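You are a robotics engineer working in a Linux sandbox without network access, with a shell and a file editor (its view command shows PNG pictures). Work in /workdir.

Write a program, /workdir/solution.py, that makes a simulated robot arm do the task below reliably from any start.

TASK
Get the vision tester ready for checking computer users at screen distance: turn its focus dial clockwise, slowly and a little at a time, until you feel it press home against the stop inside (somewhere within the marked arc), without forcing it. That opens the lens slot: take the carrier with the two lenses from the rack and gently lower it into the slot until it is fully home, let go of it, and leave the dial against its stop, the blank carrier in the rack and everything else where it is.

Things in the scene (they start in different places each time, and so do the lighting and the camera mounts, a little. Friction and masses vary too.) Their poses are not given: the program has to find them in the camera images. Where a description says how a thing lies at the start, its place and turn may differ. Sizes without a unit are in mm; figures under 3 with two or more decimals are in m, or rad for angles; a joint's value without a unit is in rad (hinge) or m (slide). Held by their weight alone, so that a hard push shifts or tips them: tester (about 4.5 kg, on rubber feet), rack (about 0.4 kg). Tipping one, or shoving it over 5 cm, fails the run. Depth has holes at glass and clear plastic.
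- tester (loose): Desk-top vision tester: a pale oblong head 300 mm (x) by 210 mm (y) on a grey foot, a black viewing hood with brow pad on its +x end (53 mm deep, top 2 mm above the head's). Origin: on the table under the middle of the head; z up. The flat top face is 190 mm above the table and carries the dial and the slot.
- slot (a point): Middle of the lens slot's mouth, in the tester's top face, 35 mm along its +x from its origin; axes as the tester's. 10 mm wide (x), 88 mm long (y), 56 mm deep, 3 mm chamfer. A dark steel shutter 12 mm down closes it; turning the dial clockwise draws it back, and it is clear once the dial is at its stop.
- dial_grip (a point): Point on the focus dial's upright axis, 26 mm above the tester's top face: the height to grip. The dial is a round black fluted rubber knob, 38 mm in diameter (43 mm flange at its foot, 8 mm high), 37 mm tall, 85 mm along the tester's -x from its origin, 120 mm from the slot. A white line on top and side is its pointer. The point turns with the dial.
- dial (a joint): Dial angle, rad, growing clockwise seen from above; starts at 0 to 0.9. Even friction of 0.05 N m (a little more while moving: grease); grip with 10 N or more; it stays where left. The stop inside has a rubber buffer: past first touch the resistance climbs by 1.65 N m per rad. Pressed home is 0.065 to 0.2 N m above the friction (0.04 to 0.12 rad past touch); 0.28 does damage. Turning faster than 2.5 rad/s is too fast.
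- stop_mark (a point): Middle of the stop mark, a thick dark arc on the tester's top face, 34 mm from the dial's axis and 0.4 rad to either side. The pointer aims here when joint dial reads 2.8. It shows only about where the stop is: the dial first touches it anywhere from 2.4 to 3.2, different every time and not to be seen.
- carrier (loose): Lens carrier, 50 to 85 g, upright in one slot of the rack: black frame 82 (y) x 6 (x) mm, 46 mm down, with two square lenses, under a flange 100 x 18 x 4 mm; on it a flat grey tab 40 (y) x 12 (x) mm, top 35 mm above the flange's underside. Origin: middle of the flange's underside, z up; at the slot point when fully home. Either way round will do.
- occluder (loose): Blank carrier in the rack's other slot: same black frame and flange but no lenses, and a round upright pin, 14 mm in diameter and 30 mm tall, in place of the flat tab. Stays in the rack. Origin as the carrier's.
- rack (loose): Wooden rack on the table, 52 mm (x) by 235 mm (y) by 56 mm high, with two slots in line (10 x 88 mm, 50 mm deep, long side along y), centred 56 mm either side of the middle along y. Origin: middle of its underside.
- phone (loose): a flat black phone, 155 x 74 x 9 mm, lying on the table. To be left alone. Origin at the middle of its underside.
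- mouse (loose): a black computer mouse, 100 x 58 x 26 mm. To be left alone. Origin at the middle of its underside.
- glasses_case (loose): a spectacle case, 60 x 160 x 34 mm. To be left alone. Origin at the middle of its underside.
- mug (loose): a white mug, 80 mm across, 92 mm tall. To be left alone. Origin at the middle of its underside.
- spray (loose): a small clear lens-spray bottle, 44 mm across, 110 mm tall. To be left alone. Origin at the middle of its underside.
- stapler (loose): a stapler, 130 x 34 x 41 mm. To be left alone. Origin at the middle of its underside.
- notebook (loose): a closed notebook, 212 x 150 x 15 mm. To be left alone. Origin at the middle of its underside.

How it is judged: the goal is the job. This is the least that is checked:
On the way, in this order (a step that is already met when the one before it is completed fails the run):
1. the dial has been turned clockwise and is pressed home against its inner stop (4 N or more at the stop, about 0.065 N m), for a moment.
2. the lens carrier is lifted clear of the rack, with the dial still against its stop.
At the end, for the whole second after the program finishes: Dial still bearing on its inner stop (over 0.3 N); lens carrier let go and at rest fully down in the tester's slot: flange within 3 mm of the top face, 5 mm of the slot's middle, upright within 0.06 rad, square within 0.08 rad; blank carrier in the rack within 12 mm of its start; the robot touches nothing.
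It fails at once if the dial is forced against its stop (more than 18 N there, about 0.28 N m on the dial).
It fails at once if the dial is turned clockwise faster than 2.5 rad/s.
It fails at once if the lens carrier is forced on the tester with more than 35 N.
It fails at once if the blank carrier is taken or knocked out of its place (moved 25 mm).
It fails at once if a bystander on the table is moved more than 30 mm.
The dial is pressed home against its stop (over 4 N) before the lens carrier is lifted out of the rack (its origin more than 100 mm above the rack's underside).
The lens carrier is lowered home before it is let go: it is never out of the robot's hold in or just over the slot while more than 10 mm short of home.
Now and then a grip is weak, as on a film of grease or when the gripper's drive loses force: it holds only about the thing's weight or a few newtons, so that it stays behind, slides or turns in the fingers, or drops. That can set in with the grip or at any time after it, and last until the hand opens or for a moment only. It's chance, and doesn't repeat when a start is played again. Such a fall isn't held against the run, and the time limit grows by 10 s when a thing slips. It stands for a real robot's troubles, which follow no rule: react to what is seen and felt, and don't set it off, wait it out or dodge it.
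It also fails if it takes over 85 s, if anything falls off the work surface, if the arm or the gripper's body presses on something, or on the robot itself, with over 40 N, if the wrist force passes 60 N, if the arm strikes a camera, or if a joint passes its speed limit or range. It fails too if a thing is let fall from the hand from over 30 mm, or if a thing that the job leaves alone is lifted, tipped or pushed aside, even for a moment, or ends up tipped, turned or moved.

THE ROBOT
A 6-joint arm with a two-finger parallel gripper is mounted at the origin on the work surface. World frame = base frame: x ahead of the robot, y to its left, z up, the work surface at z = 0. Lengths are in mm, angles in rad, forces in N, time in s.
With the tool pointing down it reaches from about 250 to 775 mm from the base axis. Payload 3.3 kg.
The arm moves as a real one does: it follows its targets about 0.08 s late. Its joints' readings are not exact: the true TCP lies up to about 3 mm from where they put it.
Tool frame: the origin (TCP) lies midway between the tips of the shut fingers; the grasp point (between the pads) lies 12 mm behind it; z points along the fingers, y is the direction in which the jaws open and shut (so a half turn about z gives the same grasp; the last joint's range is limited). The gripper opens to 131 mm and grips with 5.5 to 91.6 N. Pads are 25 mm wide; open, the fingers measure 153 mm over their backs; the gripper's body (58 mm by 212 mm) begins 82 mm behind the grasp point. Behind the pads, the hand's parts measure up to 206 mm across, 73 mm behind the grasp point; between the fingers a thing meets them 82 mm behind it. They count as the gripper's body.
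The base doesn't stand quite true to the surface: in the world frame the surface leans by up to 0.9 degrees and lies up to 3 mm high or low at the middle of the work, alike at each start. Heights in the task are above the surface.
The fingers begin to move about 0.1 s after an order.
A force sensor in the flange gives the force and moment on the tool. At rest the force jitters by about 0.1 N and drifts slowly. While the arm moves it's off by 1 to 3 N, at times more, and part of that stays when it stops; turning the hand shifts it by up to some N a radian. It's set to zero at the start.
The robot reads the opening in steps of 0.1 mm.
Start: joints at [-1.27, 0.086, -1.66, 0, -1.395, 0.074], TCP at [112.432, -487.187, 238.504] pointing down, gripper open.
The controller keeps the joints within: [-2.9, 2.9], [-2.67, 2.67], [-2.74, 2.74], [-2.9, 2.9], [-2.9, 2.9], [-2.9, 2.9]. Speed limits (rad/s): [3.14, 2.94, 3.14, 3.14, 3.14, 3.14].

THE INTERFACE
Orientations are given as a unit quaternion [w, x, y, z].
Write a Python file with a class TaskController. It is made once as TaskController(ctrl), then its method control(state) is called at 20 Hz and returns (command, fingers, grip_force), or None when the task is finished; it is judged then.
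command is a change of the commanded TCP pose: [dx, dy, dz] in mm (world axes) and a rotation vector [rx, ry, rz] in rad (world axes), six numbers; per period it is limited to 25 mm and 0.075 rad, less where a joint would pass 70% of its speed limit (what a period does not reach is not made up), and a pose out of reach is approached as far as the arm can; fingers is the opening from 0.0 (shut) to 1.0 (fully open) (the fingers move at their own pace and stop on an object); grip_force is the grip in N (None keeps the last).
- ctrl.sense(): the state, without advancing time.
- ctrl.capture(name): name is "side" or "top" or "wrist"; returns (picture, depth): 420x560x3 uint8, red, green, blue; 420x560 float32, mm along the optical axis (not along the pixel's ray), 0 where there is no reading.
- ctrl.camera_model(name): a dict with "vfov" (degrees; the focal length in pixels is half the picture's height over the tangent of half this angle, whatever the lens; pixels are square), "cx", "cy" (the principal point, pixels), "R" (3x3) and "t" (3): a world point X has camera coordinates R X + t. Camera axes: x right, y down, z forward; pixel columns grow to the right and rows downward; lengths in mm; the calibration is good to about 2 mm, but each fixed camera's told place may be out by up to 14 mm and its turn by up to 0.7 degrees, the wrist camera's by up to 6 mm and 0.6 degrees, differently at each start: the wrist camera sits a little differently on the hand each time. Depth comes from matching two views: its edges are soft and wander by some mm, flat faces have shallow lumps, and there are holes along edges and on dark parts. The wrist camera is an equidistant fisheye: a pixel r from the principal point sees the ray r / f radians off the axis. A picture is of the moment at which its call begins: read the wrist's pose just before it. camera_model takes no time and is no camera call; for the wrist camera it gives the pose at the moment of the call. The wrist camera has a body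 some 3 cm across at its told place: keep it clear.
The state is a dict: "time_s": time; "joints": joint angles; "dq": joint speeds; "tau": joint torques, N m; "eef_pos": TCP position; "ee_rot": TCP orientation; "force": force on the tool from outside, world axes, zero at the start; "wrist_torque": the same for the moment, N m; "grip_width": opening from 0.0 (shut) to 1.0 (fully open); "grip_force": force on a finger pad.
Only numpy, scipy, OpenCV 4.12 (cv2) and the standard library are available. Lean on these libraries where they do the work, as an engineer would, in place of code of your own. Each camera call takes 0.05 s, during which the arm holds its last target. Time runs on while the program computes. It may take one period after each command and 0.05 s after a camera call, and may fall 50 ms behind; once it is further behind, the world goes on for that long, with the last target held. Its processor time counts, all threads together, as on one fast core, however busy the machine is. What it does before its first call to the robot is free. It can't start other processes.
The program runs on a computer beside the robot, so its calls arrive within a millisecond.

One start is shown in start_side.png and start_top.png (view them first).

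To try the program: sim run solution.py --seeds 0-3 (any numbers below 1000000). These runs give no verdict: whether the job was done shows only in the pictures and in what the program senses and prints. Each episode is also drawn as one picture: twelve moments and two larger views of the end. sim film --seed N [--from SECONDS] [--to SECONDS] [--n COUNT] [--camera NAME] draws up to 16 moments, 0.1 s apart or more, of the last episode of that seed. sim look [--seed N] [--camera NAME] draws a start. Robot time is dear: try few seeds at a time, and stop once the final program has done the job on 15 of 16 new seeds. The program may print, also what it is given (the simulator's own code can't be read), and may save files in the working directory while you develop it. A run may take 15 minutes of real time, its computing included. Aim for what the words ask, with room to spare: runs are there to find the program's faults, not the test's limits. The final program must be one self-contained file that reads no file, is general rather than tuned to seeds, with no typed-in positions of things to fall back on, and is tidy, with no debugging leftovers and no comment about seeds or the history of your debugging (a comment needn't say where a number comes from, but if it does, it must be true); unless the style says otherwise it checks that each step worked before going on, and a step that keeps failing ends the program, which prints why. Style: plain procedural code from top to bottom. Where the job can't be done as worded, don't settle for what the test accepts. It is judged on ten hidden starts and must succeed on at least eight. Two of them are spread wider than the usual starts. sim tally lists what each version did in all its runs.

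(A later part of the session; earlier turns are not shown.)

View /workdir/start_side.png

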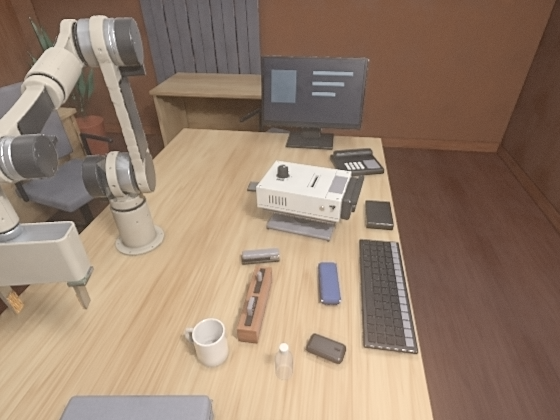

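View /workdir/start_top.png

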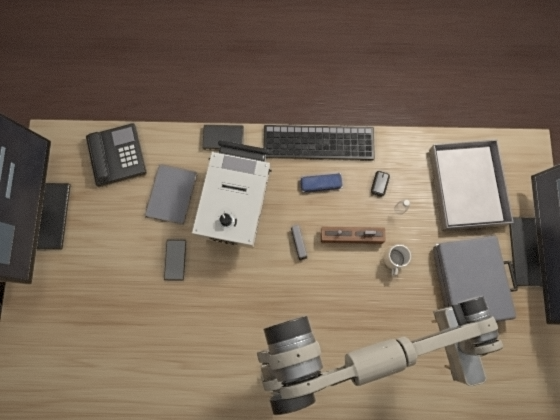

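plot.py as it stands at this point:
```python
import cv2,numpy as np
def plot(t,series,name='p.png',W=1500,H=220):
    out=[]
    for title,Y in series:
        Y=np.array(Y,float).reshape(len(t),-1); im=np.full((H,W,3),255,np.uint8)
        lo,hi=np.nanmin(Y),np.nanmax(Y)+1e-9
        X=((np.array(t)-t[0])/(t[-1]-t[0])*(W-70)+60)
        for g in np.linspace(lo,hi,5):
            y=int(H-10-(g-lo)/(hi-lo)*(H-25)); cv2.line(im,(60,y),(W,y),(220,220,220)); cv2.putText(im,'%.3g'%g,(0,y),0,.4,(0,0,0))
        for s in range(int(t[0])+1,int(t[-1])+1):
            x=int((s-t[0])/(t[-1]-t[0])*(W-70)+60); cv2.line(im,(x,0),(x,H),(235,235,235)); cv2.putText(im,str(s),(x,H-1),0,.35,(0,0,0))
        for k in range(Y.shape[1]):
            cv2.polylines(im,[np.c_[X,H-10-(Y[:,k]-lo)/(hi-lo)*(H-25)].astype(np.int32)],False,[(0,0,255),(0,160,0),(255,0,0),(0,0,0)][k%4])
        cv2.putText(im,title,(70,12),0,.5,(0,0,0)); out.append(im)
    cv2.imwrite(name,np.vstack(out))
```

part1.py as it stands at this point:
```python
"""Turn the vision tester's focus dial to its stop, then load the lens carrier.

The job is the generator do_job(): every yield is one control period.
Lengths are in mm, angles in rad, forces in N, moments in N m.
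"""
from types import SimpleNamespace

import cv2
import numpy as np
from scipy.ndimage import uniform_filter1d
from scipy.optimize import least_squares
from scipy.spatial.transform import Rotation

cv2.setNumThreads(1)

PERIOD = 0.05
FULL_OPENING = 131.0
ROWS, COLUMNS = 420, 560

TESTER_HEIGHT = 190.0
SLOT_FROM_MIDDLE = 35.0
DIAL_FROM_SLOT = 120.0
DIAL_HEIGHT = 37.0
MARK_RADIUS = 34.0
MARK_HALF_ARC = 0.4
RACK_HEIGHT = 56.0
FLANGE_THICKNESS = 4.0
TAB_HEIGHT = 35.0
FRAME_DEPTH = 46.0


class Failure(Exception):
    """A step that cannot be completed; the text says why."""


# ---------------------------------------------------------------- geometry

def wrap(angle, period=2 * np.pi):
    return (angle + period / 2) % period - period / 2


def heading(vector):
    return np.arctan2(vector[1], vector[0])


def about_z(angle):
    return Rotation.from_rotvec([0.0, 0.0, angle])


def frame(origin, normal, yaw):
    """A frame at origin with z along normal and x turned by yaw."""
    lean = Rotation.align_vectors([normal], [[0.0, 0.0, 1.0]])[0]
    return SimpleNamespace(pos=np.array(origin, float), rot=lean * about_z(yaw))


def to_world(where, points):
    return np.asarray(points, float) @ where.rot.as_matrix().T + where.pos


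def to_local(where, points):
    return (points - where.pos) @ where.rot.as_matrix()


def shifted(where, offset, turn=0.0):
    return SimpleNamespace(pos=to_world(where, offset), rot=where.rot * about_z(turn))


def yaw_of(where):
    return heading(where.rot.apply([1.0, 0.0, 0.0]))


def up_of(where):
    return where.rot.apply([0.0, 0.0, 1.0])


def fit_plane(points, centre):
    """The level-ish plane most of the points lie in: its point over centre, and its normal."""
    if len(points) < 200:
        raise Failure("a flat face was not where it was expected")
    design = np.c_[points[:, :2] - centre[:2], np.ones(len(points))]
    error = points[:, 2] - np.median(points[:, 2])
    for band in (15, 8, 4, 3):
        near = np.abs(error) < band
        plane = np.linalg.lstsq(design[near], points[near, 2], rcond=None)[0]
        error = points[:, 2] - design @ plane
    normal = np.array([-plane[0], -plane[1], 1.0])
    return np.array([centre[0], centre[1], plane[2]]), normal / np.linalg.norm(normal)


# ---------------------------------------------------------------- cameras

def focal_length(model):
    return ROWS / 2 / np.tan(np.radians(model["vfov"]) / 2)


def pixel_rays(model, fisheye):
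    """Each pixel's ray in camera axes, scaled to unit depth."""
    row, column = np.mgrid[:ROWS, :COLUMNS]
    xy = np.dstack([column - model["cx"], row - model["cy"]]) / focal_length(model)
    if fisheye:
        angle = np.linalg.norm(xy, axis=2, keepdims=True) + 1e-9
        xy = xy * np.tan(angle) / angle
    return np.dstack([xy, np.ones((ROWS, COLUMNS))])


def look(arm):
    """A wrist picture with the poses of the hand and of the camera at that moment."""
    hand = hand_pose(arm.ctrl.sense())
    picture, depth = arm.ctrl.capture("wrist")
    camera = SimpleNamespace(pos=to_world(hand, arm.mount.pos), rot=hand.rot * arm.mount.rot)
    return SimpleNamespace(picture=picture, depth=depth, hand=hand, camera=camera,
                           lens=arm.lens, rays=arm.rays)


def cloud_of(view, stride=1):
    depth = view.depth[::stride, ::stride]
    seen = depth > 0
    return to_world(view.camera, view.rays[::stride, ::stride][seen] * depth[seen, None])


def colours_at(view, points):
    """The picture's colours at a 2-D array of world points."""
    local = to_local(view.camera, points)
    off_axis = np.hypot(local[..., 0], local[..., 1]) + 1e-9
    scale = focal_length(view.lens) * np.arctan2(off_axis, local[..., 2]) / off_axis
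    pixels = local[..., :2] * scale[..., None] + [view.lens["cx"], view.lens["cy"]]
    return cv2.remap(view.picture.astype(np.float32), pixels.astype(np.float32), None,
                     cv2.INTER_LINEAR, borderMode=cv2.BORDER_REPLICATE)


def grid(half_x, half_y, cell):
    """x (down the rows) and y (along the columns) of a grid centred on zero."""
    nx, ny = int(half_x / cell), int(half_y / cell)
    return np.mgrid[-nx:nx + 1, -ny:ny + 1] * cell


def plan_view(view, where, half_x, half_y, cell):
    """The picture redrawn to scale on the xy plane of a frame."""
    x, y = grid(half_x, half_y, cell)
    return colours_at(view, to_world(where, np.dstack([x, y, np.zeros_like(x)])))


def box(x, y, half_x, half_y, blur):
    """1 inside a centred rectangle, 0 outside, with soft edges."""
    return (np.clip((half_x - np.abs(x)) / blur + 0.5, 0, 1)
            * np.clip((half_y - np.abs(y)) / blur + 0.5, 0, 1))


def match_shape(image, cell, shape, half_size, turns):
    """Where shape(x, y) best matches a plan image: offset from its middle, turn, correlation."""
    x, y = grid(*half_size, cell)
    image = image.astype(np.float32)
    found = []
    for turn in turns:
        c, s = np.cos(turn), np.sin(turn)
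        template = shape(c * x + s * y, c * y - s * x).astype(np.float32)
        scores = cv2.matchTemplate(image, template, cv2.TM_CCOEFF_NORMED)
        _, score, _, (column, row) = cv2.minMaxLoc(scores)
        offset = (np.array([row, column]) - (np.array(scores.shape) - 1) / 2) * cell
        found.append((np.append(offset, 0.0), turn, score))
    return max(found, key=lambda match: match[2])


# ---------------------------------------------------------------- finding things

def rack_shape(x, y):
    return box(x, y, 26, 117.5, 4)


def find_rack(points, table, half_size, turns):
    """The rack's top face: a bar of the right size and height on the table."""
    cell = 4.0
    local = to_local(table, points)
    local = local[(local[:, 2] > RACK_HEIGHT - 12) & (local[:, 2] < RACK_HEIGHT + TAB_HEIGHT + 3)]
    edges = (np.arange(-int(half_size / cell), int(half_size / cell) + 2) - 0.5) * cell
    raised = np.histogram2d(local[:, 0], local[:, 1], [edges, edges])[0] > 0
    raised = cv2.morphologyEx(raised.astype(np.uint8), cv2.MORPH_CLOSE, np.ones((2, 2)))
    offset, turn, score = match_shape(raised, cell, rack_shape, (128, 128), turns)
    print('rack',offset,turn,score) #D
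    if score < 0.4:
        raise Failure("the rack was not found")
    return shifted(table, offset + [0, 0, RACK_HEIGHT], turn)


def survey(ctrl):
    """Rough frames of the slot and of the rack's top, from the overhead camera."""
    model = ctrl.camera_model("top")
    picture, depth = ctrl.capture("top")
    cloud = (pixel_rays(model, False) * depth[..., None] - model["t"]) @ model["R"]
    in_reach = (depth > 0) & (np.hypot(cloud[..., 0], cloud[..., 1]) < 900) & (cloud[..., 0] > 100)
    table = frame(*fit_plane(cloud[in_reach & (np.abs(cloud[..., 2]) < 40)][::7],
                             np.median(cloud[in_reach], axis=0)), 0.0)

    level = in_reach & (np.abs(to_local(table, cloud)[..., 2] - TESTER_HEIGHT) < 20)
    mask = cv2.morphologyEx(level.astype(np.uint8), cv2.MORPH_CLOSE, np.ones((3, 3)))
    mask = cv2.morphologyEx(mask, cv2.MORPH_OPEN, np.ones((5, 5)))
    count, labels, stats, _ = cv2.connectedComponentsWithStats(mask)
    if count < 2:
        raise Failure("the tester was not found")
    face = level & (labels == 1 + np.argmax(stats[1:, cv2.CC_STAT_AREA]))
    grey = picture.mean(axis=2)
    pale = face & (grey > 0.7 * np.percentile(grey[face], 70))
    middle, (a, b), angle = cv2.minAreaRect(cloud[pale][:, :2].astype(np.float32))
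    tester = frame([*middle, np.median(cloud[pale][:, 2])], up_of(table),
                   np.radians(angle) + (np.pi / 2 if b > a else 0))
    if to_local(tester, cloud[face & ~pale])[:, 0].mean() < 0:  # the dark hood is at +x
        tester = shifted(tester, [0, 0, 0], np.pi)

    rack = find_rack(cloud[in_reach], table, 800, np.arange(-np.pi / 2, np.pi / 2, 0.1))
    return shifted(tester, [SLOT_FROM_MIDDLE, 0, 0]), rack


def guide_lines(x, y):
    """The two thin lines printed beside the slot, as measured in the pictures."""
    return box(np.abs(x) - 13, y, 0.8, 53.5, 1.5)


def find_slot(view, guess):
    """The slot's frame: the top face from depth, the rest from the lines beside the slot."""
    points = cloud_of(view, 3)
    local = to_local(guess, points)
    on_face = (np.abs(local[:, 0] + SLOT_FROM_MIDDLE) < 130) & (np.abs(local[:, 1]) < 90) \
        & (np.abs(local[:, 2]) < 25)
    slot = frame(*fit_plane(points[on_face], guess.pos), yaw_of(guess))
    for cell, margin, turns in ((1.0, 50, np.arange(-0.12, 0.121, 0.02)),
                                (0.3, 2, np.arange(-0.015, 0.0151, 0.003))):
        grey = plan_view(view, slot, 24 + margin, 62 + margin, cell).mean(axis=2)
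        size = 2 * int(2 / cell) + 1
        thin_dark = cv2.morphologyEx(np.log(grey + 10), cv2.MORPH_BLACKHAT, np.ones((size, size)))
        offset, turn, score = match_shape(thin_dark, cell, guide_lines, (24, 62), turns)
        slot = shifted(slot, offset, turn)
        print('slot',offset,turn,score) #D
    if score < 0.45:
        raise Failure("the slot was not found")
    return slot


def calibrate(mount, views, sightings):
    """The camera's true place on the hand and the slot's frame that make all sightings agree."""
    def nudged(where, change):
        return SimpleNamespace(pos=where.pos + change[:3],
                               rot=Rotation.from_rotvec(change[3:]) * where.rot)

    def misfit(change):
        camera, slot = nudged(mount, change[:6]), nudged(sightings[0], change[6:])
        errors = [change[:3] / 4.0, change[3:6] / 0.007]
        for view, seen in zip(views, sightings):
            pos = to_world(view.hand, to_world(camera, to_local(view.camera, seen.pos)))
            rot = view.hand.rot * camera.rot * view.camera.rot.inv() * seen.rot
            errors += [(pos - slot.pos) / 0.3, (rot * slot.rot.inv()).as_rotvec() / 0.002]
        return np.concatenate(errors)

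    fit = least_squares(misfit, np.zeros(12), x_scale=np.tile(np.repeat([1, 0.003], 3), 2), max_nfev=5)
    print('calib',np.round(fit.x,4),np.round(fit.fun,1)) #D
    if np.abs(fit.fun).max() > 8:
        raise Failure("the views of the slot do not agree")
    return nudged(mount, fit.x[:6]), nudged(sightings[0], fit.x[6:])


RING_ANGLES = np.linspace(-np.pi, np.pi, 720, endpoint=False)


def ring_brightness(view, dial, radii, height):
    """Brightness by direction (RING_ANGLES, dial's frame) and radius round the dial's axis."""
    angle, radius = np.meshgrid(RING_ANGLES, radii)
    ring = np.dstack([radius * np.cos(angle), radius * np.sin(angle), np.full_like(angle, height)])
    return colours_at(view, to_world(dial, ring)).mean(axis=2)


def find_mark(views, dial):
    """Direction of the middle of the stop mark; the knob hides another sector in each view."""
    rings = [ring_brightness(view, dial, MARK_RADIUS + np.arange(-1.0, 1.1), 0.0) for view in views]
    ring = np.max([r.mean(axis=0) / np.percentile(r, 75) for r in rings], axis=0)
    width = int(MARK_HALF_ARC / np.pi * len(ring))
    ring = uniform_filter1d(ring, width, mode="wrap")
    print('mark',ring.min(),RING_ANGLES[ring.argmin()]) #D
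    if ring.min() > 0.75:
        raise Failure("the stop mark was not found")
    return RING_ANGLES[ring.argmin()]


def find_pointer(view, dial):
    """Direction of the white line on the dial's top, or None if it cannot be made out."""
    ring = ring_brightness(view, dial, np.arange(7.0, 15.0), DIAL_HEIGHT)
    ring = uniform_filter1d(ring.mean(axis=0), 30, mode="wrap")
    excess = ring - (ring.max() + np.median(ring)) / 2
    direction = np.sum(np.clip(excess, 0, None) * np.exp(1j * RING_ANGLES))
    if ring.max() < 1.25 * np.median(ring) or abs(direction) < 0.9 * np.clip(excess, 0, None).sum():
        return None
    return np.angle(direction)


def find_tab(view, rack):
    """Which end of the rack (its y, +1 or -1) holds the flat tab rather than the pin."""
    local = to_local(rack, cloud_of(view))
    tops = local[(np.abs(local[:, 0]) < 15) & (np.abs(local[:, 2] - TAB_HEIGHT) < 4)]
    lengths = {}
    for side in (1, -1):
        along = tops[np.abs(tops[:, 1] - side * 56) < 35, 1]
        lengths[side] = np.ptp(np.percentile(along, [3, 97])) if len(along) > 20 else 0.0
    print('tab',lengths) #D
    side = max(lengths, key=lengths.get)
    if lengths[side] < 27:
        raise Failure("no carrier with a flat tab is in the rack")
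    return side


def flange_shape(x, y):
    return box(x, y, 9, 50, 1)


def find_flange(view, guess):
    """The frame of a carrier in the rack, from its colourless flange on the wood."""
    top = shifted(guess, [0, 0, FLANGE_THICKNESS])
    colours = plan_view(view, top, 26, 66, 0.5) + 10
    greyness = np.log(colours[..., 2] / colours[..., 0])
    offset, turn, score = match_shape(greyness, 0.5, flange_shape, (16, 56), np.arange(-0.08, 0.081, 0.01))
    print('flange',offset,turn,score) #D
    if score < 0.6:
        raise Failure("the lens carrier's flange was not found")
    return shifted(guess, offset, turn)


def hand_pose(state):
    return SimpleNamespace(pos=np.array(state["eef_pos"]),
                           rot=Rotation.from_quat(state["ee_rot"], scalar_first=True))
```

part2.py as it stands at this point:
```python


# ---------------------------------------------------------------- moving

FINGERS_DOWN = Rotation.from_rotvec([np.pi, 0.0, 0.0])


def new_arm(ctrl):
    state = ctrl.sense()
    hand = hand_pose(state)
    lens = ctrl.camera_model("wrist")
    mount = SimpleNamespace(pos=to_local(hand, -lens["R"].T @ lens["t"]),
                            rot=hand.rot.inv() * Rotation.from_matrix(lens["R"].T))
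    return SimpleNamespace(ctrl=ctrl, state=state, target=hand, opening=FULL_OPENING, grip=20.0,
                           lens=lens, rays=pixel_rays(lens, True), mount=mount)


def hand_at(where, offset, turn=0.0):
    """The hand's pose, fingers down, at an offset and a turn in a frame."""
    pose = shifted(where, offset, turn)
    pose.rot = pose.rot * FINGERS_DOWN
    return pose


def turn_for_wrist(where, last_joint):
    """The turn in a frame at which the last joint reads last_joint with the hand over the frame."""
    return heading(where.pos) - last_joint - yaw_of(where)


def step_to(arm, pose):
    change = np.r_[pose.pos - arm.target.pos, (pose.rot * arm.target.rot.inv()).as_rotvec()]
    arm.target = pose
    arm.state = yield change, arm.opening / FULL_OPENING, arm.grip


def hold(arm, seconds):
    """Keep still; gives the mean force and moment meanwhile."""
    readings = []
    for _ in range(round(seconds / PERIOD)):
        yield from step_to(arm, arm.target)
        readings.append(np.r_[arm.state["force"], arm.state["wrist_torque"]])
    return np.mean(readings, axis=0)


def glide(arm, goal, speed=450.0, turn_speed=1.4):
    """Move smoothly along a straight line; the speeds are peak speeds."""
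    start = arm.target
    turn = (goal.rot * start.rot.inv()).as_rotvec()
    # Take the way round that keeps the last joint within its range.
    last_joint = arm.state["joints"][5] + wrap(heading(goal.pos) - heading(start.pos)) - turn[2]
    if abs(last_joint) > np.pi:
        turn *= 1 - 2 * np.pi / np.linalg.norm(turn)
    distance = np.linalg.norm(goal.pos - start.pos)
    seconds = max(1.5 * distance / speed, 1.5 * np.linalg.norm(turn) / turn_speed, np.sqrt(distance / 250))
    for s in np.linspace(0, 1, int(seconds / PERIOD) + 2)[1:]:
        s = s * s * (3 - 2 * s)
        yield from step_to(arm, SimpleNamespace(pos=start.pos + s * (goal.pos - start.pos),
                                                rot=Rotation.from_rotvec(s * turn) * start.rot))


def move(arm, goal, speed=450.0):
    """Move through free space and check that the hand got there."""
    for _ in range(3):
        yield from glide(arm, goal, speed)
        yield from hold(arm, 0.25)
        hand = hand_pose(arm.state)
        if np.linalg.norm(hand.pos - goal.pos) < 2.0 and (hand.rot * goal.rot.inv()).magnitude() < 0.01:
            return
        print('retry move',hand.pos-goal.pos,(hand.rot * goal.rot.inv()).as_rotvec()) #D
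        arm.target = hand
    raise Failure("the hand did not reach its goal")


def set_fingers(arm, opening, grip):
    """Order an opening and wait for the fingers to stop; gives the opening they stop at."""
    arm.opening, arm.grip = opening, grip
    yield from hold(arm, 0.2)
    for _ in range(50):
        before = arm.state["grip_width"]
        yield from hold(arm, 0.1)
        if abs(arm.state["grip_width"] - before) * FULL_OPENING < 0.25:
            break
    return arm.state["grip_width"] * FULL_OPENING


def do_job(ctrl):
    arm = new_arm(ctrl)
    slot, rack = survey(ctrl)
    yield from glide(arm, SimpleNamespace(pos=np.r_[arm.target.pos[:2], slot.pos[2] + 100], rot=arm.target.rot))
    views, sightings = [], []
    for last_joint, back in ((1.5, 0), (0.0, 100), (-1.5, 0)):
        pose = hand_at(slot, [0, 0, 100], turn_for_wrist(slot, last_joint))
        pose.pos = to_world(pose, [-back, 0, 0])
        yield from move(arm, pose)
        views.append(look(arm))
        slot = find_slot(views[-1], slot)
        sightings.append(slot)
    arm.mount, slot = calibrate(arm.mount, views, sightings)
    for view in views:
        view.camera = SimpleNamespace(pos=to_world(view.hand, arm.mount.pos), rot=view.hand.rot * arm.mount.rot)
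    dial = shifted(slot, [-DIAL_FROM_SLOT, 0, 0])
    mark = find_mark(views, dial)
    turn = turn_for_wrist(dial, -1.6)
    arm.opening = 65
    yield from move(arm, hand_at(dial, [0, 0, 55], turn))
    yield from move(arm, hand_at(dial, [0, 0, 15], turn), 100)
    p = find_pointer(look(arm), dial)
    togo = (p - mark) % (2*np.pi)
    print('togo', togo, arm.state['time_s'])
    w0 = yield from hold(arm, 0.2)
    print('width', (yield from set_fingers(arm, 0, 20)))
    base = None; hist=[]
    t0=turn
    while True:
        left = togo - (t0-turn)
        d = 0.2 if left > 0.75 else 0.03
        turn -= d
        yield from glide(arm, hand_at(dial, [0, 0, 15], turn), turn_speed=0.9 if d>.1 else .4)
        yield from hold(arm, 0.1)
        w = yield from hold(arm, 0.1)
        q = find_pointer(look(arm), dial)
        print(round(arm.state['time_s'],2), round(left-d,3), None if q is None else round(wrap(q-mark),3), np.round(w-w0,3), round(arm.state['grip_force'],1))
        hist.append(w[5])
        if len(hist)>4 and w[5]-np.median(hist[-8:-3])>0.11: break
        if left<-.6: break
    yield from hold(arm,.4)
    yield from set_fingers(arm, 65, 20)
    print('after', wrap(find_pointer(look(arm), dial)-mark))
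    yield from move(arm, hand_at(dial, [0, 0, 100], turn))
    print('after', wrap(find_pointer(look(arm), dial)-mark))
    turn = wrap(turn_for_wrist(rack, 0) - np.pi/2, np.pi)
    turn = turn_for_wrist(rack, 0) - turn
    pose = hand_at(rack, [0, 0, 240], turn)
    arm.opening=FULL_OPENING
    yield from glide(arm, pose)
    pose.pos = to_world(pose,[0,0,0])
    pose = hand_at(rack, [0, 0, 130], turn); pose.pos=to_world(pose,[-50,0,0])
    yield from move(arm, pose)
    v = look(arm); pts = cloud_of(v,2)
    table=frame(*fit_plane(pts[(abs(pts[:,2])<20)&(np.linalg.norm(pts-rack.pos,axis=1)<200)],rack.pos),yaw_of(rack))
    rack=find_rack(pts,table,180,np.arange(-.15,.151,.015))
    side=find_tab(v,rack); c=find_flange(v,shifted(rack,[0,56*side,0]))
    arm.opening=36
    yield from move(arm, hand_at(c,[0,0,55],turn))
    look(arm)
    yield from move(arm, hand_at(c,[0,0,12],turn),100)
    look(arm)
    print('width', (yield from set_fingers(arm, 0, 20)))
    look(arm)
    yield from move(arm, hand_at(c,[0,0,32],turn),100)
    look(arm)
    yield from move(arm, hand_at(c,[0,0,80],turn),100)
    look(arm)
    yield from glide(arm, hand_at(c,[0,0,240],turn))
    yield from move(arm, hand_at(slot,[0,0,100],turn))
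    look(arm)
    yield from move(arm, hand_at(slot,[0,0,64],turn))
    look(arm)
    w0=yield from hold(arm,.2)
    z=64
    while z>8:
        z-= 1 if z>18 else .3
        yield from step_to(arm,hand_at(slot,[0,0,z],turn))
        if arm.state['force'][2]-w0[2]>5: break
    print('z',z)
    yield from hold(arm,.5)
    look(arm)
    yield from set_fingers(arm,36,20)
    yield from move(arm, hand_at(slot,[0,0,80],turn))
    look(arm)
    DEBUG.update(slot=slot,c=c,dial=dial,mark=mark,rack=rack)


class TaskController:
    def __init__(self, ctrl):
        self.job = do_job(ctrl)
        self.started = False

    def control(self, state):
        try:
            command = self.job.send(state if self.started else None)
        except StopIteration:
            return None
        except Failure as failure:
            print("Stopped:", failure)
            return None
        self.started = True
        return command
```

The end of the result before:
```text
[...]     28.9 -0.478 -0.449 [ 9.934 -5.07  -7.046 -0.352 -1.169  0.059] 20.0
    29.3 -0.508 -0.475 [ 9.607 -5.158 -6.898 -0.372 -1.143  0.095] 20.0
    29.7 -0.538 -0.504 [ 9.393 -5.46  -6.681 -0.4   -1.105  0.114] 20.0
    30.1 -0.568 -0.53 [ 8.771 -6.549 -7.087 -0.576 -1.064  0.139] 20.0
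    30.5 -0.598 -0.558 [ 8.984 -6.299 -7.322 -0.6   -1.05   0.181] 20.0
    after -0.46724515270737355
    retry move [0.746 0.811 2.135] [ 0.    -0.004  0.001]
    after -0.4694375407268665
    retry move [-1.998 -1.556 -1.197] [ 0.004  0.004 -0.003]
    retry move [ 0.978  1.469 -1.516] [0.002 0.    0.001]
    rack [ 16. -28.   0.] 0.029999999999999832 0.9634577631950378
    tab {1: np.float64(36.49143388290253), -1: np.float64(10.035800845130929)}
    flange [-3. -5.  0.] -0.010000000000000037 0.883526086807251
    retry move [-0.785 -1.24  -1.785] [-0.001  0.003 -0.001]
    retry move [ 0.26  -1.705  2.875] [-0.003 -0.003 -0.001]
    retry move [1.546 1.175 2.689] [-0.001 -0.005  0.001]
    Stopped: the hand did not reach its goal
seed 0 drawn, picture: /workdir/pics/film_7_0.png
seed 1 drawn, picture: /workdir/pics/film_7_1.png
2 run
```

```bash
cd /workdir; rm d/r_6937.pkl; cat > wrap.py <<'E'

import pickle as _pk, traceback as _tb, os as _os, shutil as _sh
np.set_printoptions(precision=3,suppress=True,linewidth=200)
DEBUG={}
_look=look; _V=[]; _L=[]; _A=[]
def look(arm):
    t=arm.ctrl.sense()['time_s']; v=_look(arm); _V.append(dict(t=t,picture=v.picture,depth=v.depth,hand=v.hand,camera=v.camera,lens=v.lens)); return v
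_na=new_arm
def new_arm(c):
    a=_na(c); _A.append(a); return a
_TC=TaskController
class TaskController(_TC):
    def __init__(s,ctrl):
        s.id=int(abs(ctrl.camera_model('top')['t'][0])*100); print('ID',s.id); super().__init__(ctrl)
    def control(s,st):
        st=dict(st)
        if _A: st['target']=_A[0].target.pos; st['trot']=_A[0].target.rot.as_quat()
        else: st['target']=st['eef_pos']; st['trot']=np.roll(st['ee_rot'],-1)
        _L.append(st)
        try: r=super().control(st)
        except Exception: print(_tb.format_exc()); r=None
        if r is None or st['time_s']>84.5:
            d='/workdir/d/r%d'%s.id; _sh.rmtree(d,ignore_errors=True); _os.makedirs(d)
            _pk.dump((_L,DEBUG),open(d+'/log.pkl','wb'))
            for k,v in enumerate(_V): _pk.dump(v,open(d+'/v%03d.pkl'%k,'wb'))
        return r
E
cat > v5.py <<'E'
import pickle,numpy as np
from plot import *
sh,log,_=pickle.load(open('d/p1_549.pkl','rb'))
t=[l[0]['time_s'] for l in log]
e=np.array([l[0]['eef_pos']-l[1] for l in log])
plot(t,[('err',np.clip(e,-4,4)),('pos',[l[1] for l in log])],H=400)
V,L,_=pickle.load(open('d/r_3286.pkl','rb'))
from part1 import *
out=[]
for v in V:
    v=SimpleNamespace(**v); out.append(v.picture[...,::-1])
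cv2.imwrite('m.png',np.hstack(out))
E
python3 v5.py
```

View /workdir/p.png

View /workdir/m.png

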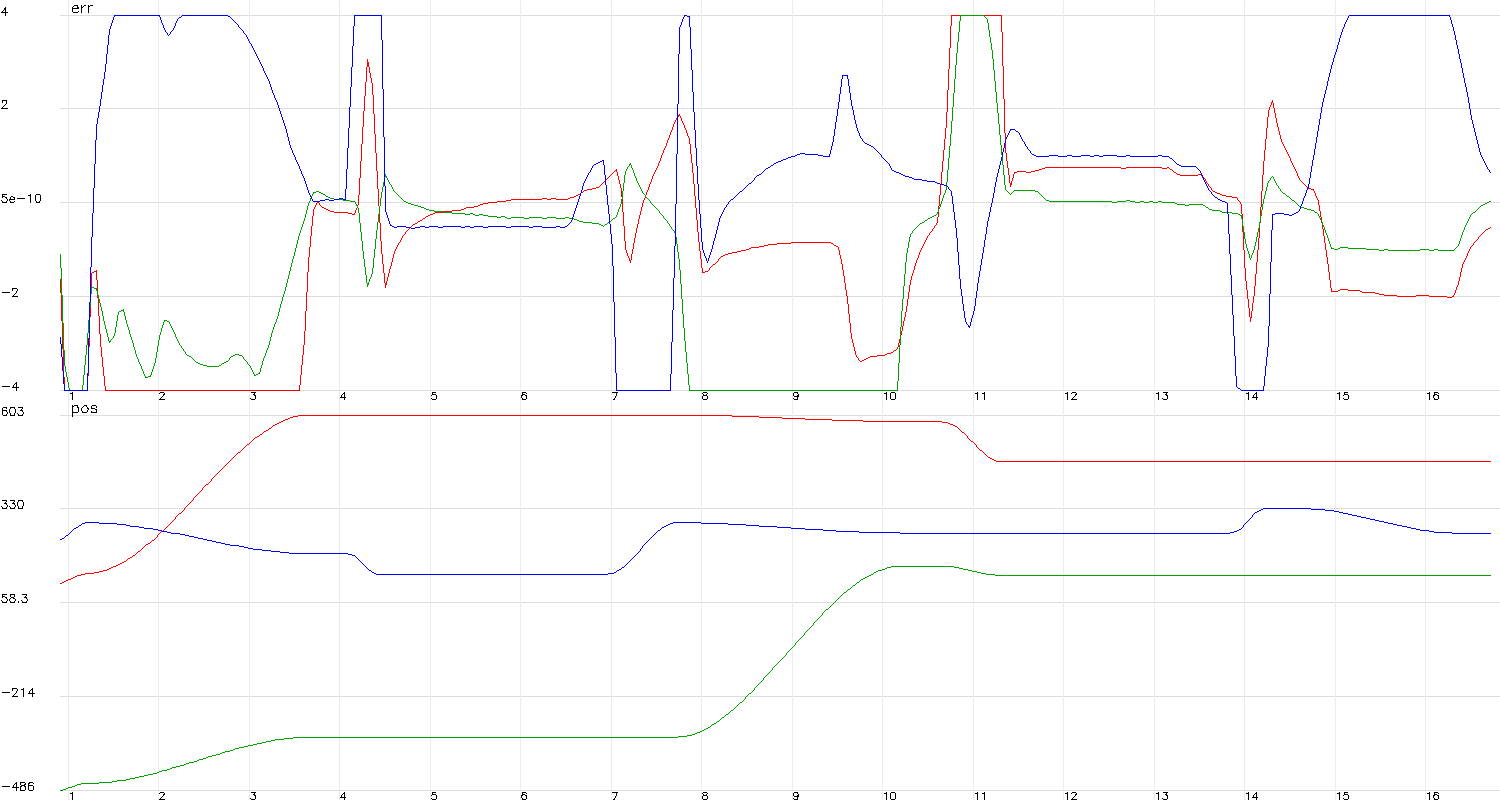

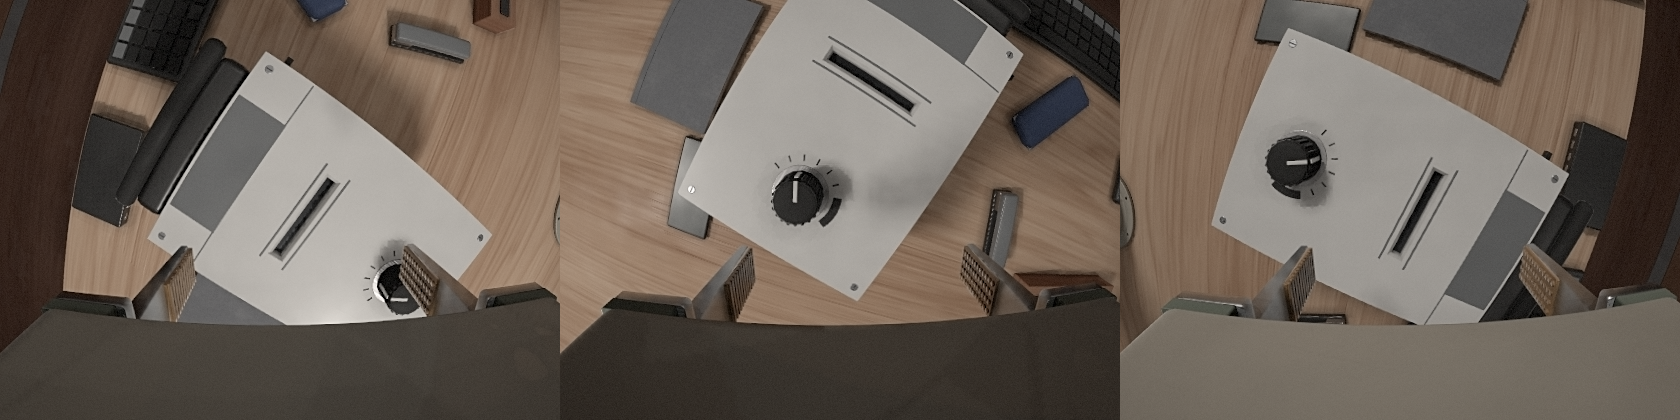

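```bash
cd /workdir; python3 - <<'E'
s=open('part1.py').read()
a=s.index('    for cell, margin, turns in ((1.0'); b=s.index('def calibrate')
s=s[:a]+'''    darkness = -plan_view(view, slot, 70, 105, 1.0).mean(axis=2)
    offset, turn, score = match_shape(darkness, 1.0, slot_opening, (20, 55), np.arange(-0.15, 0.151, 0.03))
    slot = shifted(slot, offset, turn)
    print('slot',offset,turn,score) #D
    for cell, margin, turns in ((0.6, 8, np.arange(-0.045, 0.046, 0.009)),
                                (0.3, 1.5, np.arange(-0.008, 0.0081, 0.002))):
        grey = plan_view(view, slot, 20 + margin, 60 + margin, cell).mean(axis=2)
        size = 2 * int(2 / cell) + 1
        thin_dark = cv2.morphologyEx(grey, cv2.MORPH_BLACKHAT, np.ones((size, size)))
        offset, turn, score = match_shape(thin_dark, cell, guide_lines, (20, 60), turns)
        slot = shifted(slot, offset, turn)
        print('slot',offset,turn,score) #D
    if score < 0.5:
        raise Failure("the slot was not found")
    return slot


'''+s[b:]
s=s.replace('def guide_lines','''def slot_opening(x, y):
    return box(x, y, 5, 44, 2)


def guide_lines''')
a=s.index('RING_ANGLES = '); b=s.index('def find_tab')
s=s[:a]+'''def find_mark(view, dial):
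    """Direction of the middle of the stop mark in the dial's frame."""
    directions = np.linspace(-np.pi, np.pi, 360, endpoint=False)
    angle, radius = np.meshgrid(directions, MARK_RADIUS + np.arange(-1.0, 1.1))
    ring = np.dstack([radius * np.cos(angle), radius * np.sin(angle), np.zeros_like(angle)])
    grey = colours_at(view, to_world(dial, ring)).mean(axis=(0, 2))
    grey = uniform_filter1d(grey, int(MARK_HALF_ARC / np.pi * len(grey)), mode="wrap")
    print('mark',grey.min()/np.median(grey),directions[grey.argmin()]) #D
    if grey.min() > 0.8 * np.median(grey):
        raise Failure("the stop mark was not found")
    return directions[grey.argmin()]


def find_pointer(view, dial):
    """Direction of the white line on the dial's top, or None if it cannot be made out."""
    cell, radius = 0.4, 16.0
    x, y = grid(radius, radius, cell)
    grey = plan_view(view, shifted(dial, [0, 0, DIAL_HEIGHT]), radius, radius, cell).mean(axis=2)
    grey = cv2.GaussianBlur(grey, (0, 0), 1)
    bright = cv2.morphologyEx(grey, cv2.MORPH_TOPHAT, np.ones((15, 15))) * (np.hypot(x, y) < radius)
    _, labels, stats, _ = cv2.connectedComponentsWithStats((bright >= bright.max() / 2).astype(np.uint8))
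    line = labels == 1 + np.argmax(stats[1:, cv2.CC_STAT_AREA])
    points = np.c_[x[line], y[line]]
    if len(points) < 80:
        return None
    middle = points.mean(axis=0)
    spread, axes = np.linalg.eigh(np.cov(points.T, aweights=bright[line]))
    along = axes[:, 1] * np.sign(axes[:, 1] @ middle)
    if spread[1] < 5 * spread[0] or abs(wrap(heading(along) - heading(middle))) > 0.4:
        return None
    return heading(along)


'''+s[b:]
open('part1.py','w').write(s)

s=open('part2.py').read()
a=s.index('def move('); b=s.index('def set_fingers')
s=s[:a]+'''def move(arm, goal, speed=450.0, tolerance=2.0):
    """Move through free space, then work off what friction and lag have left over."""
    yield from glide(arm, goal, speed)
    yield from hold(arm, 0.2)
    for _ in range(25):
        hand = hand_pose(arm.state)
        error = np.r_[goal.pos - hand.pos, (goal.rot * hand.rot.inv()).as_rotvec()]
        at_rest = np.abs(arm.state["dq"]).max() < 0.02
        if at_rest and np.linalg.norm(error[:3]) < tolerance and np.linalg.norm(error[3:]) < 0.01:
            return
        arm.state = yield 0.2 * error, arm.opening / FULL_OPENING, arm.grip
    print('slow settle',error) #D
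    if np.linalg.norm(error[:3]) > 3.0 or np.linalg.norm(error[3:]) > 0.02:
        raise Failure("the hand did not reach its goal")


'''+s[b:]
a=s.index('    for last_joint, back'); b=s.index('        views.append')
s=s[:a]+'''    for last_joint, aim, back in ((1.5, 0, 0), (0.0, 0, 80), (-1.5, -DIAL_FROM_SLOT, arm.mount.pos[0])):
        turn = turn_for_wrist(slot, last_joint)
        if aim: turn -= wrap(turn - np.pi/2, np.pi)
        pose = hand_at(slot, [aim, 0, 100], turn)
        pose.pos = to_world(pose, [-back, 0, 0])
        yield from move(arm, pose)
'''+s[b:]
s=s.replace('find_mark(views,','find_mark(views[-1],')
s=s.replace("[0, 0, 15], turn), 100)","[0, 0, 15], turn), 100, .6)").replace("[0,0,12],turn),100)","[0,0,12],turn),100,.6)").replace("[0,0,64],turn))","[0,0,64],turn),100,.6)")
s=s.replace("    t0=turn\n","    t0=turn; axis=shifted(dial,[0,0,15])\n")
s=s.replace("glide(arm, hand_at(dial, [0, 0, 15], turn), turn_speed","glide(arm, hand_at(axis, [0, 0, 0], turn), turn_speed")
s=s.replace("        hist.append(w[5])","        dw=w-w0; axis.pos=axis.pos+0.06*np.array([-dw[4]/.2,dw[3]/.2,dw[2]])\n        hist.append(w[5])")
s=s.replace("round(arm.state['grip_force'],1))","to_local(dial,axis.pos),to_local(dial,arm.state['eef_pos']))")
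s=s.replace(">0.11: break",">0.10: break").replace("left > 0.75","left > 0.65")
open('part2.py','w').write(s)
E
cat part1.py part2.py wrap.py > dev.py; sim run dev.py --seeds 0-1
```

```text
seed 0: ran (49.04 s, 0.34 s of it while the program computed)
  peaks (forces smoothed over 0.04 s; joint_speed as a share of its limit): {'wrist_N': 21.82, 'joint_speed': 0.45}
  printed:
    ID 3286
    rack [  36. -288.    0.] 0.22920367320510504 0.8379270434379578
    slot [-13.  -3.   0.] 0.0 0.8843559622764587
    slot [-0.6  0.   0. ] -0.008999999999999994 0.9365184903144836
    slot [ 0.  -0.3  0. ] 0.0 0.9380939602851868
    slot [ 0. -4.  0.] 0.0 0.9024949073791504
    slot [ 0.  -1.8  0. ] 6.938893903907228e-18 0.9521924257278442
    slot [0.  0.3 0. ] 0.0 0.9540826678276062
    slot [1. 0. 0.] 0.0 0.8214636445045471
    slot [ 2.4 -1.2  0. ] 6.938893903907228e-18 0.962517499923706
    slot [ 0.  -0.3  0. ] 0.0 0.963071882724762
    calib [ 2.882 -3.784 -0.054 -0.011  0.003 -0.003  1.92  -3.435 -0.417 -0.006  0.009  0.003] [ 0.7 -0.9 -0.  -1.5  0.4 -0.4 -0.1  0.2  1.4 -0.3 -0.   0.   0.4 -0.1 -0.3 -0.3 -0.  -0.  -0.3 -0.1 -1.1  0.6  0.  -0. ]
    mark 0.24465993 -1.5184364492350666
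    togo 2.018821568179003 9.325
    width 37.244823906083255
    10.53 1.819 1.821 [ 1.766  0.702 -3.744  0.156 -0.616  0.051] [ 0.  0. 15.] [ 0.015  0.256 15.3  ]
    11.12 1.619 1.624 [ 3.173  0.85  -4.977  0.158 -1.149  0.063] [ 0.17   0.09  14.777] [ 0.06   0.254 15.3  ]
    11.72 1.419 1.42 [ 2.912  1.642 -5.077  0.258 -1.219  0.066] [ 0.495  0.221 14.481] [ 0.164  0.234 15.323]
    12.32 1.219 1.218 [ 1.74   2.272 -5.683  0.216 -1.107  0.067] [ 0.834  0.385 14.18 ] [ 0.29   0.239 15.309]
    12.93 1.019 1.008 [ 1.454  2.519 -5.926  0.131 -1.096  0.054] [ 1.143  0.529 13.842] [ 0.406  0.22  15.313]
    13.53 0.819 0.813 [ 0.46   2.962 -6.33   0.079 -1.047  0.058] [ 1.456  0.647 13.489] [ 0.507  0.17  15.328]
    14.12 0.619 0.609 [ 0.329  3.301 -6.826 -0.041 -0.992  0.038] [ 1.759  0.747 13.112] [ 0.617  0.138 15.327]
    14.53 0.589 0.6 [-8.107  3.234 10.036  0.049  0.902  0.039] [ 2.054  0.807 12.706] [ 0.909  0.264 15.057]
    14.93 0.559 0.565 [-9.449  2.474 11.193 -0.155  1.202  0.038] [ 1.782  0.756 13.305] [ 0.947  0.283 15.066]
    15.32 0.529 0.524 [-9.399  2.161 11.288 -0.253  1.147  0.037] [ 1.437  0.624 13.973] [ 0.95   0.254 15.037]
    15.72 0.499 0.493 [-7.35   2.576 10.619 -0.207  0.792  0.042] [ 1.115  0.467 14.648] [ 0.912  0.219 15.061]
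    16.12 0.469 0.453 [-6.101  3.115  6.866 -0.183  0.438  0.037] [ 0.894  0.349 15.283] [ 0.878  0.176 15.121]
    16.52 0.439 0.416 [-5.103  3.426  6.403 -0.171  0.173  0.032] [ 0.776  0.264 15.694] [ 0.84   0.151 15.133]
    16.93 0.409 0.391 [-0.797  4.09  -8.114  0.002 -0.706  0.04 ] [ 0.734  0.203 16.078] [ 0.743  0.032 15.377]
    17.32 0.379 0.363 [ -0.606   7.565 -20.726   0.774  -0.798   0.025] [ 0.944  0.254 15.593] [ 0.796 -0.12  15.594]
    17.73 0.349 0.327 [ -4.482   6.338 -12.967   0.475  -0.035   0.036] [ 1.132  0.536 14.351] [ 0.913 -0.016 15.445]
    18.12 0.319 0.305 [-8.159  4.902  0.435  0.104  0.91   0.035] [ 1.115  0.675 13.572] [ 1.028  0.075 15.255]
    18.52 0.289 0.279 [-8.745  3.622  3.375 -0.138  1.014  0.029] [ 0.842  0.639 13.596] [ 1.049  0.107 15.201]
    18.93 0.259 0.248 [-9.917  2.555  3.517 -0.474  1.238  0.023] [ 0.556  0.524 13.795] [ 1.093  0.156 15.194]
    19.32 0.229 0.219 [-9.862  2.792  3.483 -0.516  1.212  0.028] [ 0.228  0.295 14.003] [ 1.092  0.155 15.205]
    19.73 0.199 0.197 [-9.484  2.536  3.787 -0.589  1.2    0.021] [-0.088  0.056 14.21 ] [ 1.093  0.157 15.202]
    20.12 0.169 0.168 [-9.585  2.348  3.804 -0.659  1.191  0.03 ] [-0.396 -0.203 14.434] [ 1.081  0.15  15.185]
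    20.52 0.139 0.142 [-8.686  2.085  5.58  -0.655  1.068  0.027] [-0.696 -0.482 14.66 ] [ 1.072  0.112 15.159]
    20.93 0.109 0.118 [-8.642  2.327  7.153 -0.651  1.007  0.03 ] [-0.962 -0.751 14.992] [ 1.051  0.102 15.14 ]
    21.32 0.079 0.093 [ 0.666  6.154 -3.205  0.145 -0.972  0.016] [-1.211 -1.013 15.42 ] [ 0.736 -0.187 15.283]
    21.73 0.049 0.064 [ 2.747  6.36  -6.223  0.165 -1.405  0.014] [-0.937 -0.9   15.23 ] [ 0.718 -0.226 15.319]
    22.12 0.019 0.033 [ 1.643  5.8   -5.605 -0.01  -1.226  0.014] [-0.536 -0.749 14.86 ] [ 0.731 -0.216 15.297]
    22.52 -0.011 0.001 [ 2.155  5.81  -5.587 -0.056 -1.224  0.011] [-0.176 -0.662 14.527] [ 0.747 -0.208 15.327]
    22.93 -0.041 -0.038 [ 0.518  7.153 -4.883  0.174 -0.89   0.005] [ 0.188 -0.589 14.196] [ 0.815 -0.233 15.312]
    23.32 -0.071 -0.066 [-0.96   7.913  3.063  0.335 -0.628  0.007] [ 0.437 -0.473 13.905] [ 0.848 -0.288 15.156]
    23.73 -0.101 -0.1 [-3.7    5.681  8.724 -0.049  0.002  0.008] [ 0.593 -0.329 14.09 ] [ 0.913 -0.233 15.089]
    24.12 -0.131 -0.134 [-2.465  6.176  4.701 -0.039 -0.163  0.015] [ 0.591 -0.343 14.614] [ 0.898 -0.24  15.126]
    24.52 -0.161 -0.16 [-1.474  6.499  2.432  0.087 -0.462  0.007] [ 0.638 -0.342 14.896] [ 0.868 -0.288 15.202]
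    24.93 -0.191 -0.192 [-1.102  8.22  -1.327  0.379 -0.559 -0.002] [ 0.765 -0.282 15.043] [ 0.864 -0.337 15.262]
    25.32 -0.221 -0.225 [-1.118  7.822 -3.158  0.297 -0.526 -0.   ] [ 0.9   -0.131 14.965] [ 0.865 -0.339 15.282]
    25.73 -0.251 -0.253 [-2.278  6.666 -2.557  0.048 -0.236  0.004] [ 1.033 -0.006 14.776] [ 0.912 -0.303 15.285]
    26.12 -0.281 -0.281 [-2.167  6.388 -2.67  -0.047 -0.185  0.004] [ 1.099  0.025 14.624] [ 0.913 -0.308 15.291]
    26.52 -0.311 -0.313 [-4.601  5.358  0.824 -0.287  0.272 -0.003] [ 1.158  0.024 14.464] [ 0.971 -0.278 15.228]
    26.93 -0.341 -0.34 [-4.409  5.163  0.82  -0.342  0.293  0.   ] [ 1.1   -0.079 14.513] [ 0.959 -0.281 15.235]
    27.32 -0.371 -0.371 [-3.998  5.431  0.916 -0.39   0.325  0.003] [ 1.039 -0.2   14.562] [ 0.958 -0.286 15.227]
    27.73 -0.401 -0.403 [-6.62   6.548  1.522 -0.187  0.795  0.017] [ 0.973 -0.337 14.616] [ 1.067 -0.308 15.249]
    28.12 -0.431 -0.434 [-7.842  5.626  2.382 -0.388  1.127  0.036] [ 0.755 -0.45  14.706] [ 1.083 -0.306 15.224]
    28.52 -0.461 -0.46 [-7.355  5.804  5.972 -0.296  1.07   0.048] [ 0.454 -0.646 14.846] [ 1.038 -0.323 15.163]
    28.93 -0.491 -0.488 [-2.667  8.079 -1.808  0.122  0.02   0.086] [ 0.161 -0.81  15.202] [ 0.893 -0.466 15.277]
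    29.32 -0.521 -0.521 [ 1.111  9.128 -7.009  0.441 -0.754  0.11 ] [ 0.147 -0.776 15.093] [ 0.793 -0.555 15.355]
    after -0.4556254077574384
    after -0.45630772127124475
    rack [-8.  0.  0.] -0.015000000000000124 0.8678645491600037
    tab {1: np.float64(9.480447292200516), -1: np.float64(35.71060740044849)}
    flange [-3.5 -3.   0. ] -0.010000000000000037 0.9124986529350281
    width 11.95357524012807
    slow settle [ 0.511  0.526  0.011  0.002 -0.001 -0.   ]
    z 17.099999999999998
seed 1: ran (43.74 s, 0.29 s of it while the program computed)
  peaks (forces smoothed over 0.04 s; joint_speed as a share of its limit): {'wrist_N': 11.88, 'joint_speed': 0.48}
  printed:
    ID 6937
    rack [ 220. -328.    0.] -0.2707963267948954 0.8729300498962402
    slot [  6. -26.   0.] 0.0 0.887109100818634
    slot [0.6 0.6 0. ] -0.008999999999999994 0.9200905561447144
    slot [-0.3  0.   0. ] 0.004 0.9610748291015625
    slot [-7.  1.  0.] 0.0 0.8670039772987366
    slot [ 0.6 -1.2  0. ] 6.938893903907228e-18 0.9593783617019653
    slot [0. 0. 0.] 0.0 0.9585371613502502
    slot [-3. -6.  0.] 0.0 0.8179783225059509
    slot [ 3.  -0.6  0. ] 6.938893903907228e-18 0.9621043801307678
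    slot [0. 0. 0.] 0.0 0.9622948169708252
    calib [ 2.326  2.509 -0.07  -0.003  0.003  0.    -2.158 -4.163 -0.244 -0.004  0.002 -0.   ] [ 0.6  0.6 -0.  -0.5  0.5  0.   0.2 -0.1  0.4 -0.2  0.  -0.  -0.3  0.  -0.5  0.3  0.1  0.   0.1  0.1  0.1 -0.1 -0.1  0. ]
    mark 0.43195942 -1.53588974175501
    togo 2.4883629680681034 9.0917
    width 37.244823906083255
    10.29 2.288 2.29 [ 2.692  0.234  0.361  0.021 -0.334  0.051] [-0. -0. 15.] [-0.169 -0.347 14.774]
    10.89 2.088 2.092 [ 4.293  0.243 -0.151 -0.053 -0.627  0.053] [ 0.099 -0.015 15.023] [-0.074 -0.357 14.779]
    11.49 1.888 1.899 [ 5.937 -0.164 -2.206 -0.096 -0.841  0.059] [ 0.279 -0.071 15.015] [ 0.023 -0.385 14.798]
    12.09 1.688 1.705 [ 7.721 -1.011 -6.533 -0.286 -1.084  0.069] [ 0.521 -0.154 14.886] [ 0.125 -0.436 14.872]
    12.69 1.488 1.494 [ 6.45  -1.313 -8.412 -0.432 -0.797  0.077] [ 0.823 -0.31  14.497] [ 0.263 -0.494 14.917]
    13.29 1.288 1.295 [  5.262  -3.758 -10.191  -0.828  -0.393   0.081] [ 1.033 -0.492 13.995] [ 0.425 -0.555 14.949]
    13.89 1.088 1.087 [ 2.473 -4.779 -3.62  -1.004  0.395  0.072] [ 1.1   -0.764 13.386] [ 0.569 -0.671 14.832]
    14.49 0.888 0.891 [ 2.588 -5.66  -3.978 -1.084  0.332  0.068] [ 0.922 -1.034 13.17 ] [ 0.594 -0.803 14.854]
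    15.09 0.688 0.696 [ 2.146 -7.228 -3.825 -1.247  0.578  0.054] [ 0.757 -1.332 12.932] [ 0.619 -0.932 14.867]
    15.69 0.488 0.495 [ 1.359 -8.198 -4.535 -1.387  0.748  0.045] [ 0.509 -1.662 12.703] [ 0.62  -1.048 14.876]
    16.09 0.458 0.462 [-0.619 -5.126 -3.801 -0.664  1.108  0.041] [ 0.203 -2.023 12.431] [ 0.644 -1.208 14.851]
    16.49 0.428 0.436 [-0.398 -5.613 -3.535 -0.78   1.132  0.03 ] [-0.163 -2.148 12.201] [ 0.649 -1.216 14.862]
    16.89 0.398 0.403 [-0.922 -6.162  1.226 -0.894  1.295  0.045] [-0.543 -2.305 11.986] [ 0.642 -1.235 14.779]
    17.29 0.368 0.373 [-1.344 -3.624  4.675 -0.379  1.4    0.037] [-0.98  -2.483 12.058] [ 0.634 -1.335 14.734]
    17.69 0.338 0.345 [ 0.399 -3.383  4.714 -0.285  1.023  0.033] [-1.417 -2.503 12.335] [ 0.553 -1.355 14.722]
    18.09 0.308 0.317 [ 1.809 -0.892  5.235  0.342  0.701  0.03 ] [-1.737 -2.518 12.615] [ 0.482 -1.485 14.697]
    18.49 0.278 0.284 [4.837 1.642 5.592 0.9   0.011 0.018] [-1.923 -2.371 12.927] [ 0.346 -1.574 14.676]
    18.89 0.248 0.252 [ 5.374  1.838  5.028  0.973 -0.012  0.02 ] [-1.872 -2.104 13.261] [ 0.33  -1.611 14.689]
    19.29 0.218 0.222 [5.241 1.504 5.301 0.881 0.031 0.017] [-1.808 -1.818 13.561] [ 0.317 -1.624 14.677]
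    19.69 0.188 0.19 [4.767 0.617 5.55  0.792 0.079 0.017] [-1.763 -1.555 13.878] [ 0.318 -1.613 14.684]
    20.09 0.158 0.159 [4.642 0.457 5.408 0.717 0.121 0.023] [-1.738 -1.316 14.209] [ 0.322 -1.632 14.692]
    20.49 0.128 0.132 [4.692 0.342 5.285 0.627 0.18  0.018] [-1.73  -1.095 14.532] [ 0.304 -1.631 14.682]
    20.89 0.098 0.102 [ 7.724  0.5   -4.119  0.812 -0.603  0.013] [-1.745 -0.898 14.848] [ 0.203 -1.628 14.837]
    21.29 0.068 0.069 [ 9.724  0.608 -6.682  0.845 -0.902  0.009] [-1.514 -0.701 14.601] [ 0.158 -1.633 14.859]
    21.69 0.038 0.036 [ 9.24   0.592 -6.287  0.74  -0.839  0.02 ] [-1.192 -0.514 14.201] [ 0.151 -1.644 14.868]
    22.09 0.008 0.01 [ 9.295  0.205 -6.94   0.764 -0.933  0.015] [-0.896 -0.353 13.825] [ 0.103 -1.649 14.855]
    22.49 -0.022 -0.021 [11.038 -3.784 -6.949 -0.116 -1.255  0.035] [-0.57  -0.192 13.41 ] [ 0.058 -1.436 14.874]
    22.89 -0.052 -0.048 [10.408 -4.439 -0.05  -0.272 -1.084  0.072] [-0.206 -0.31  12.997] [ 0.055 -1.446 14.747]
    23.29 -0.082 -0.079 [ 9.07  -4.854  7.384 -0.243 -0.834  0.099] [ 0.094 -0.459 12.998] [ 0.053 -1.445 14.639]
    23.69 -0.112 -0.112 [ 8.163 -4.883  6.609 -0.262 -0.727  0.124] [ 0.319 -0.58  13.443] [ 0.047 -1.445 14.647]
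    after -0.0411935856346215
    after -0.03891802764496344
    rack [ 16. -24.   0.] 0.014999999999999847 0.963822603225708
    tab {1: np.float64(36.072369320498176), -1: np.float64(9.513436373859683)}
    flange [-6.5 -3.   0. ] 0.009999999999999953 0.8782780766487122
    width 11.95357524012807
    z 9.59999999999998
seed 0 drawn, picture: /workdir/pics/film_9_0.png
seed 1 drawn, picture: /workdir/pics/film_9_1.png
2 run
```

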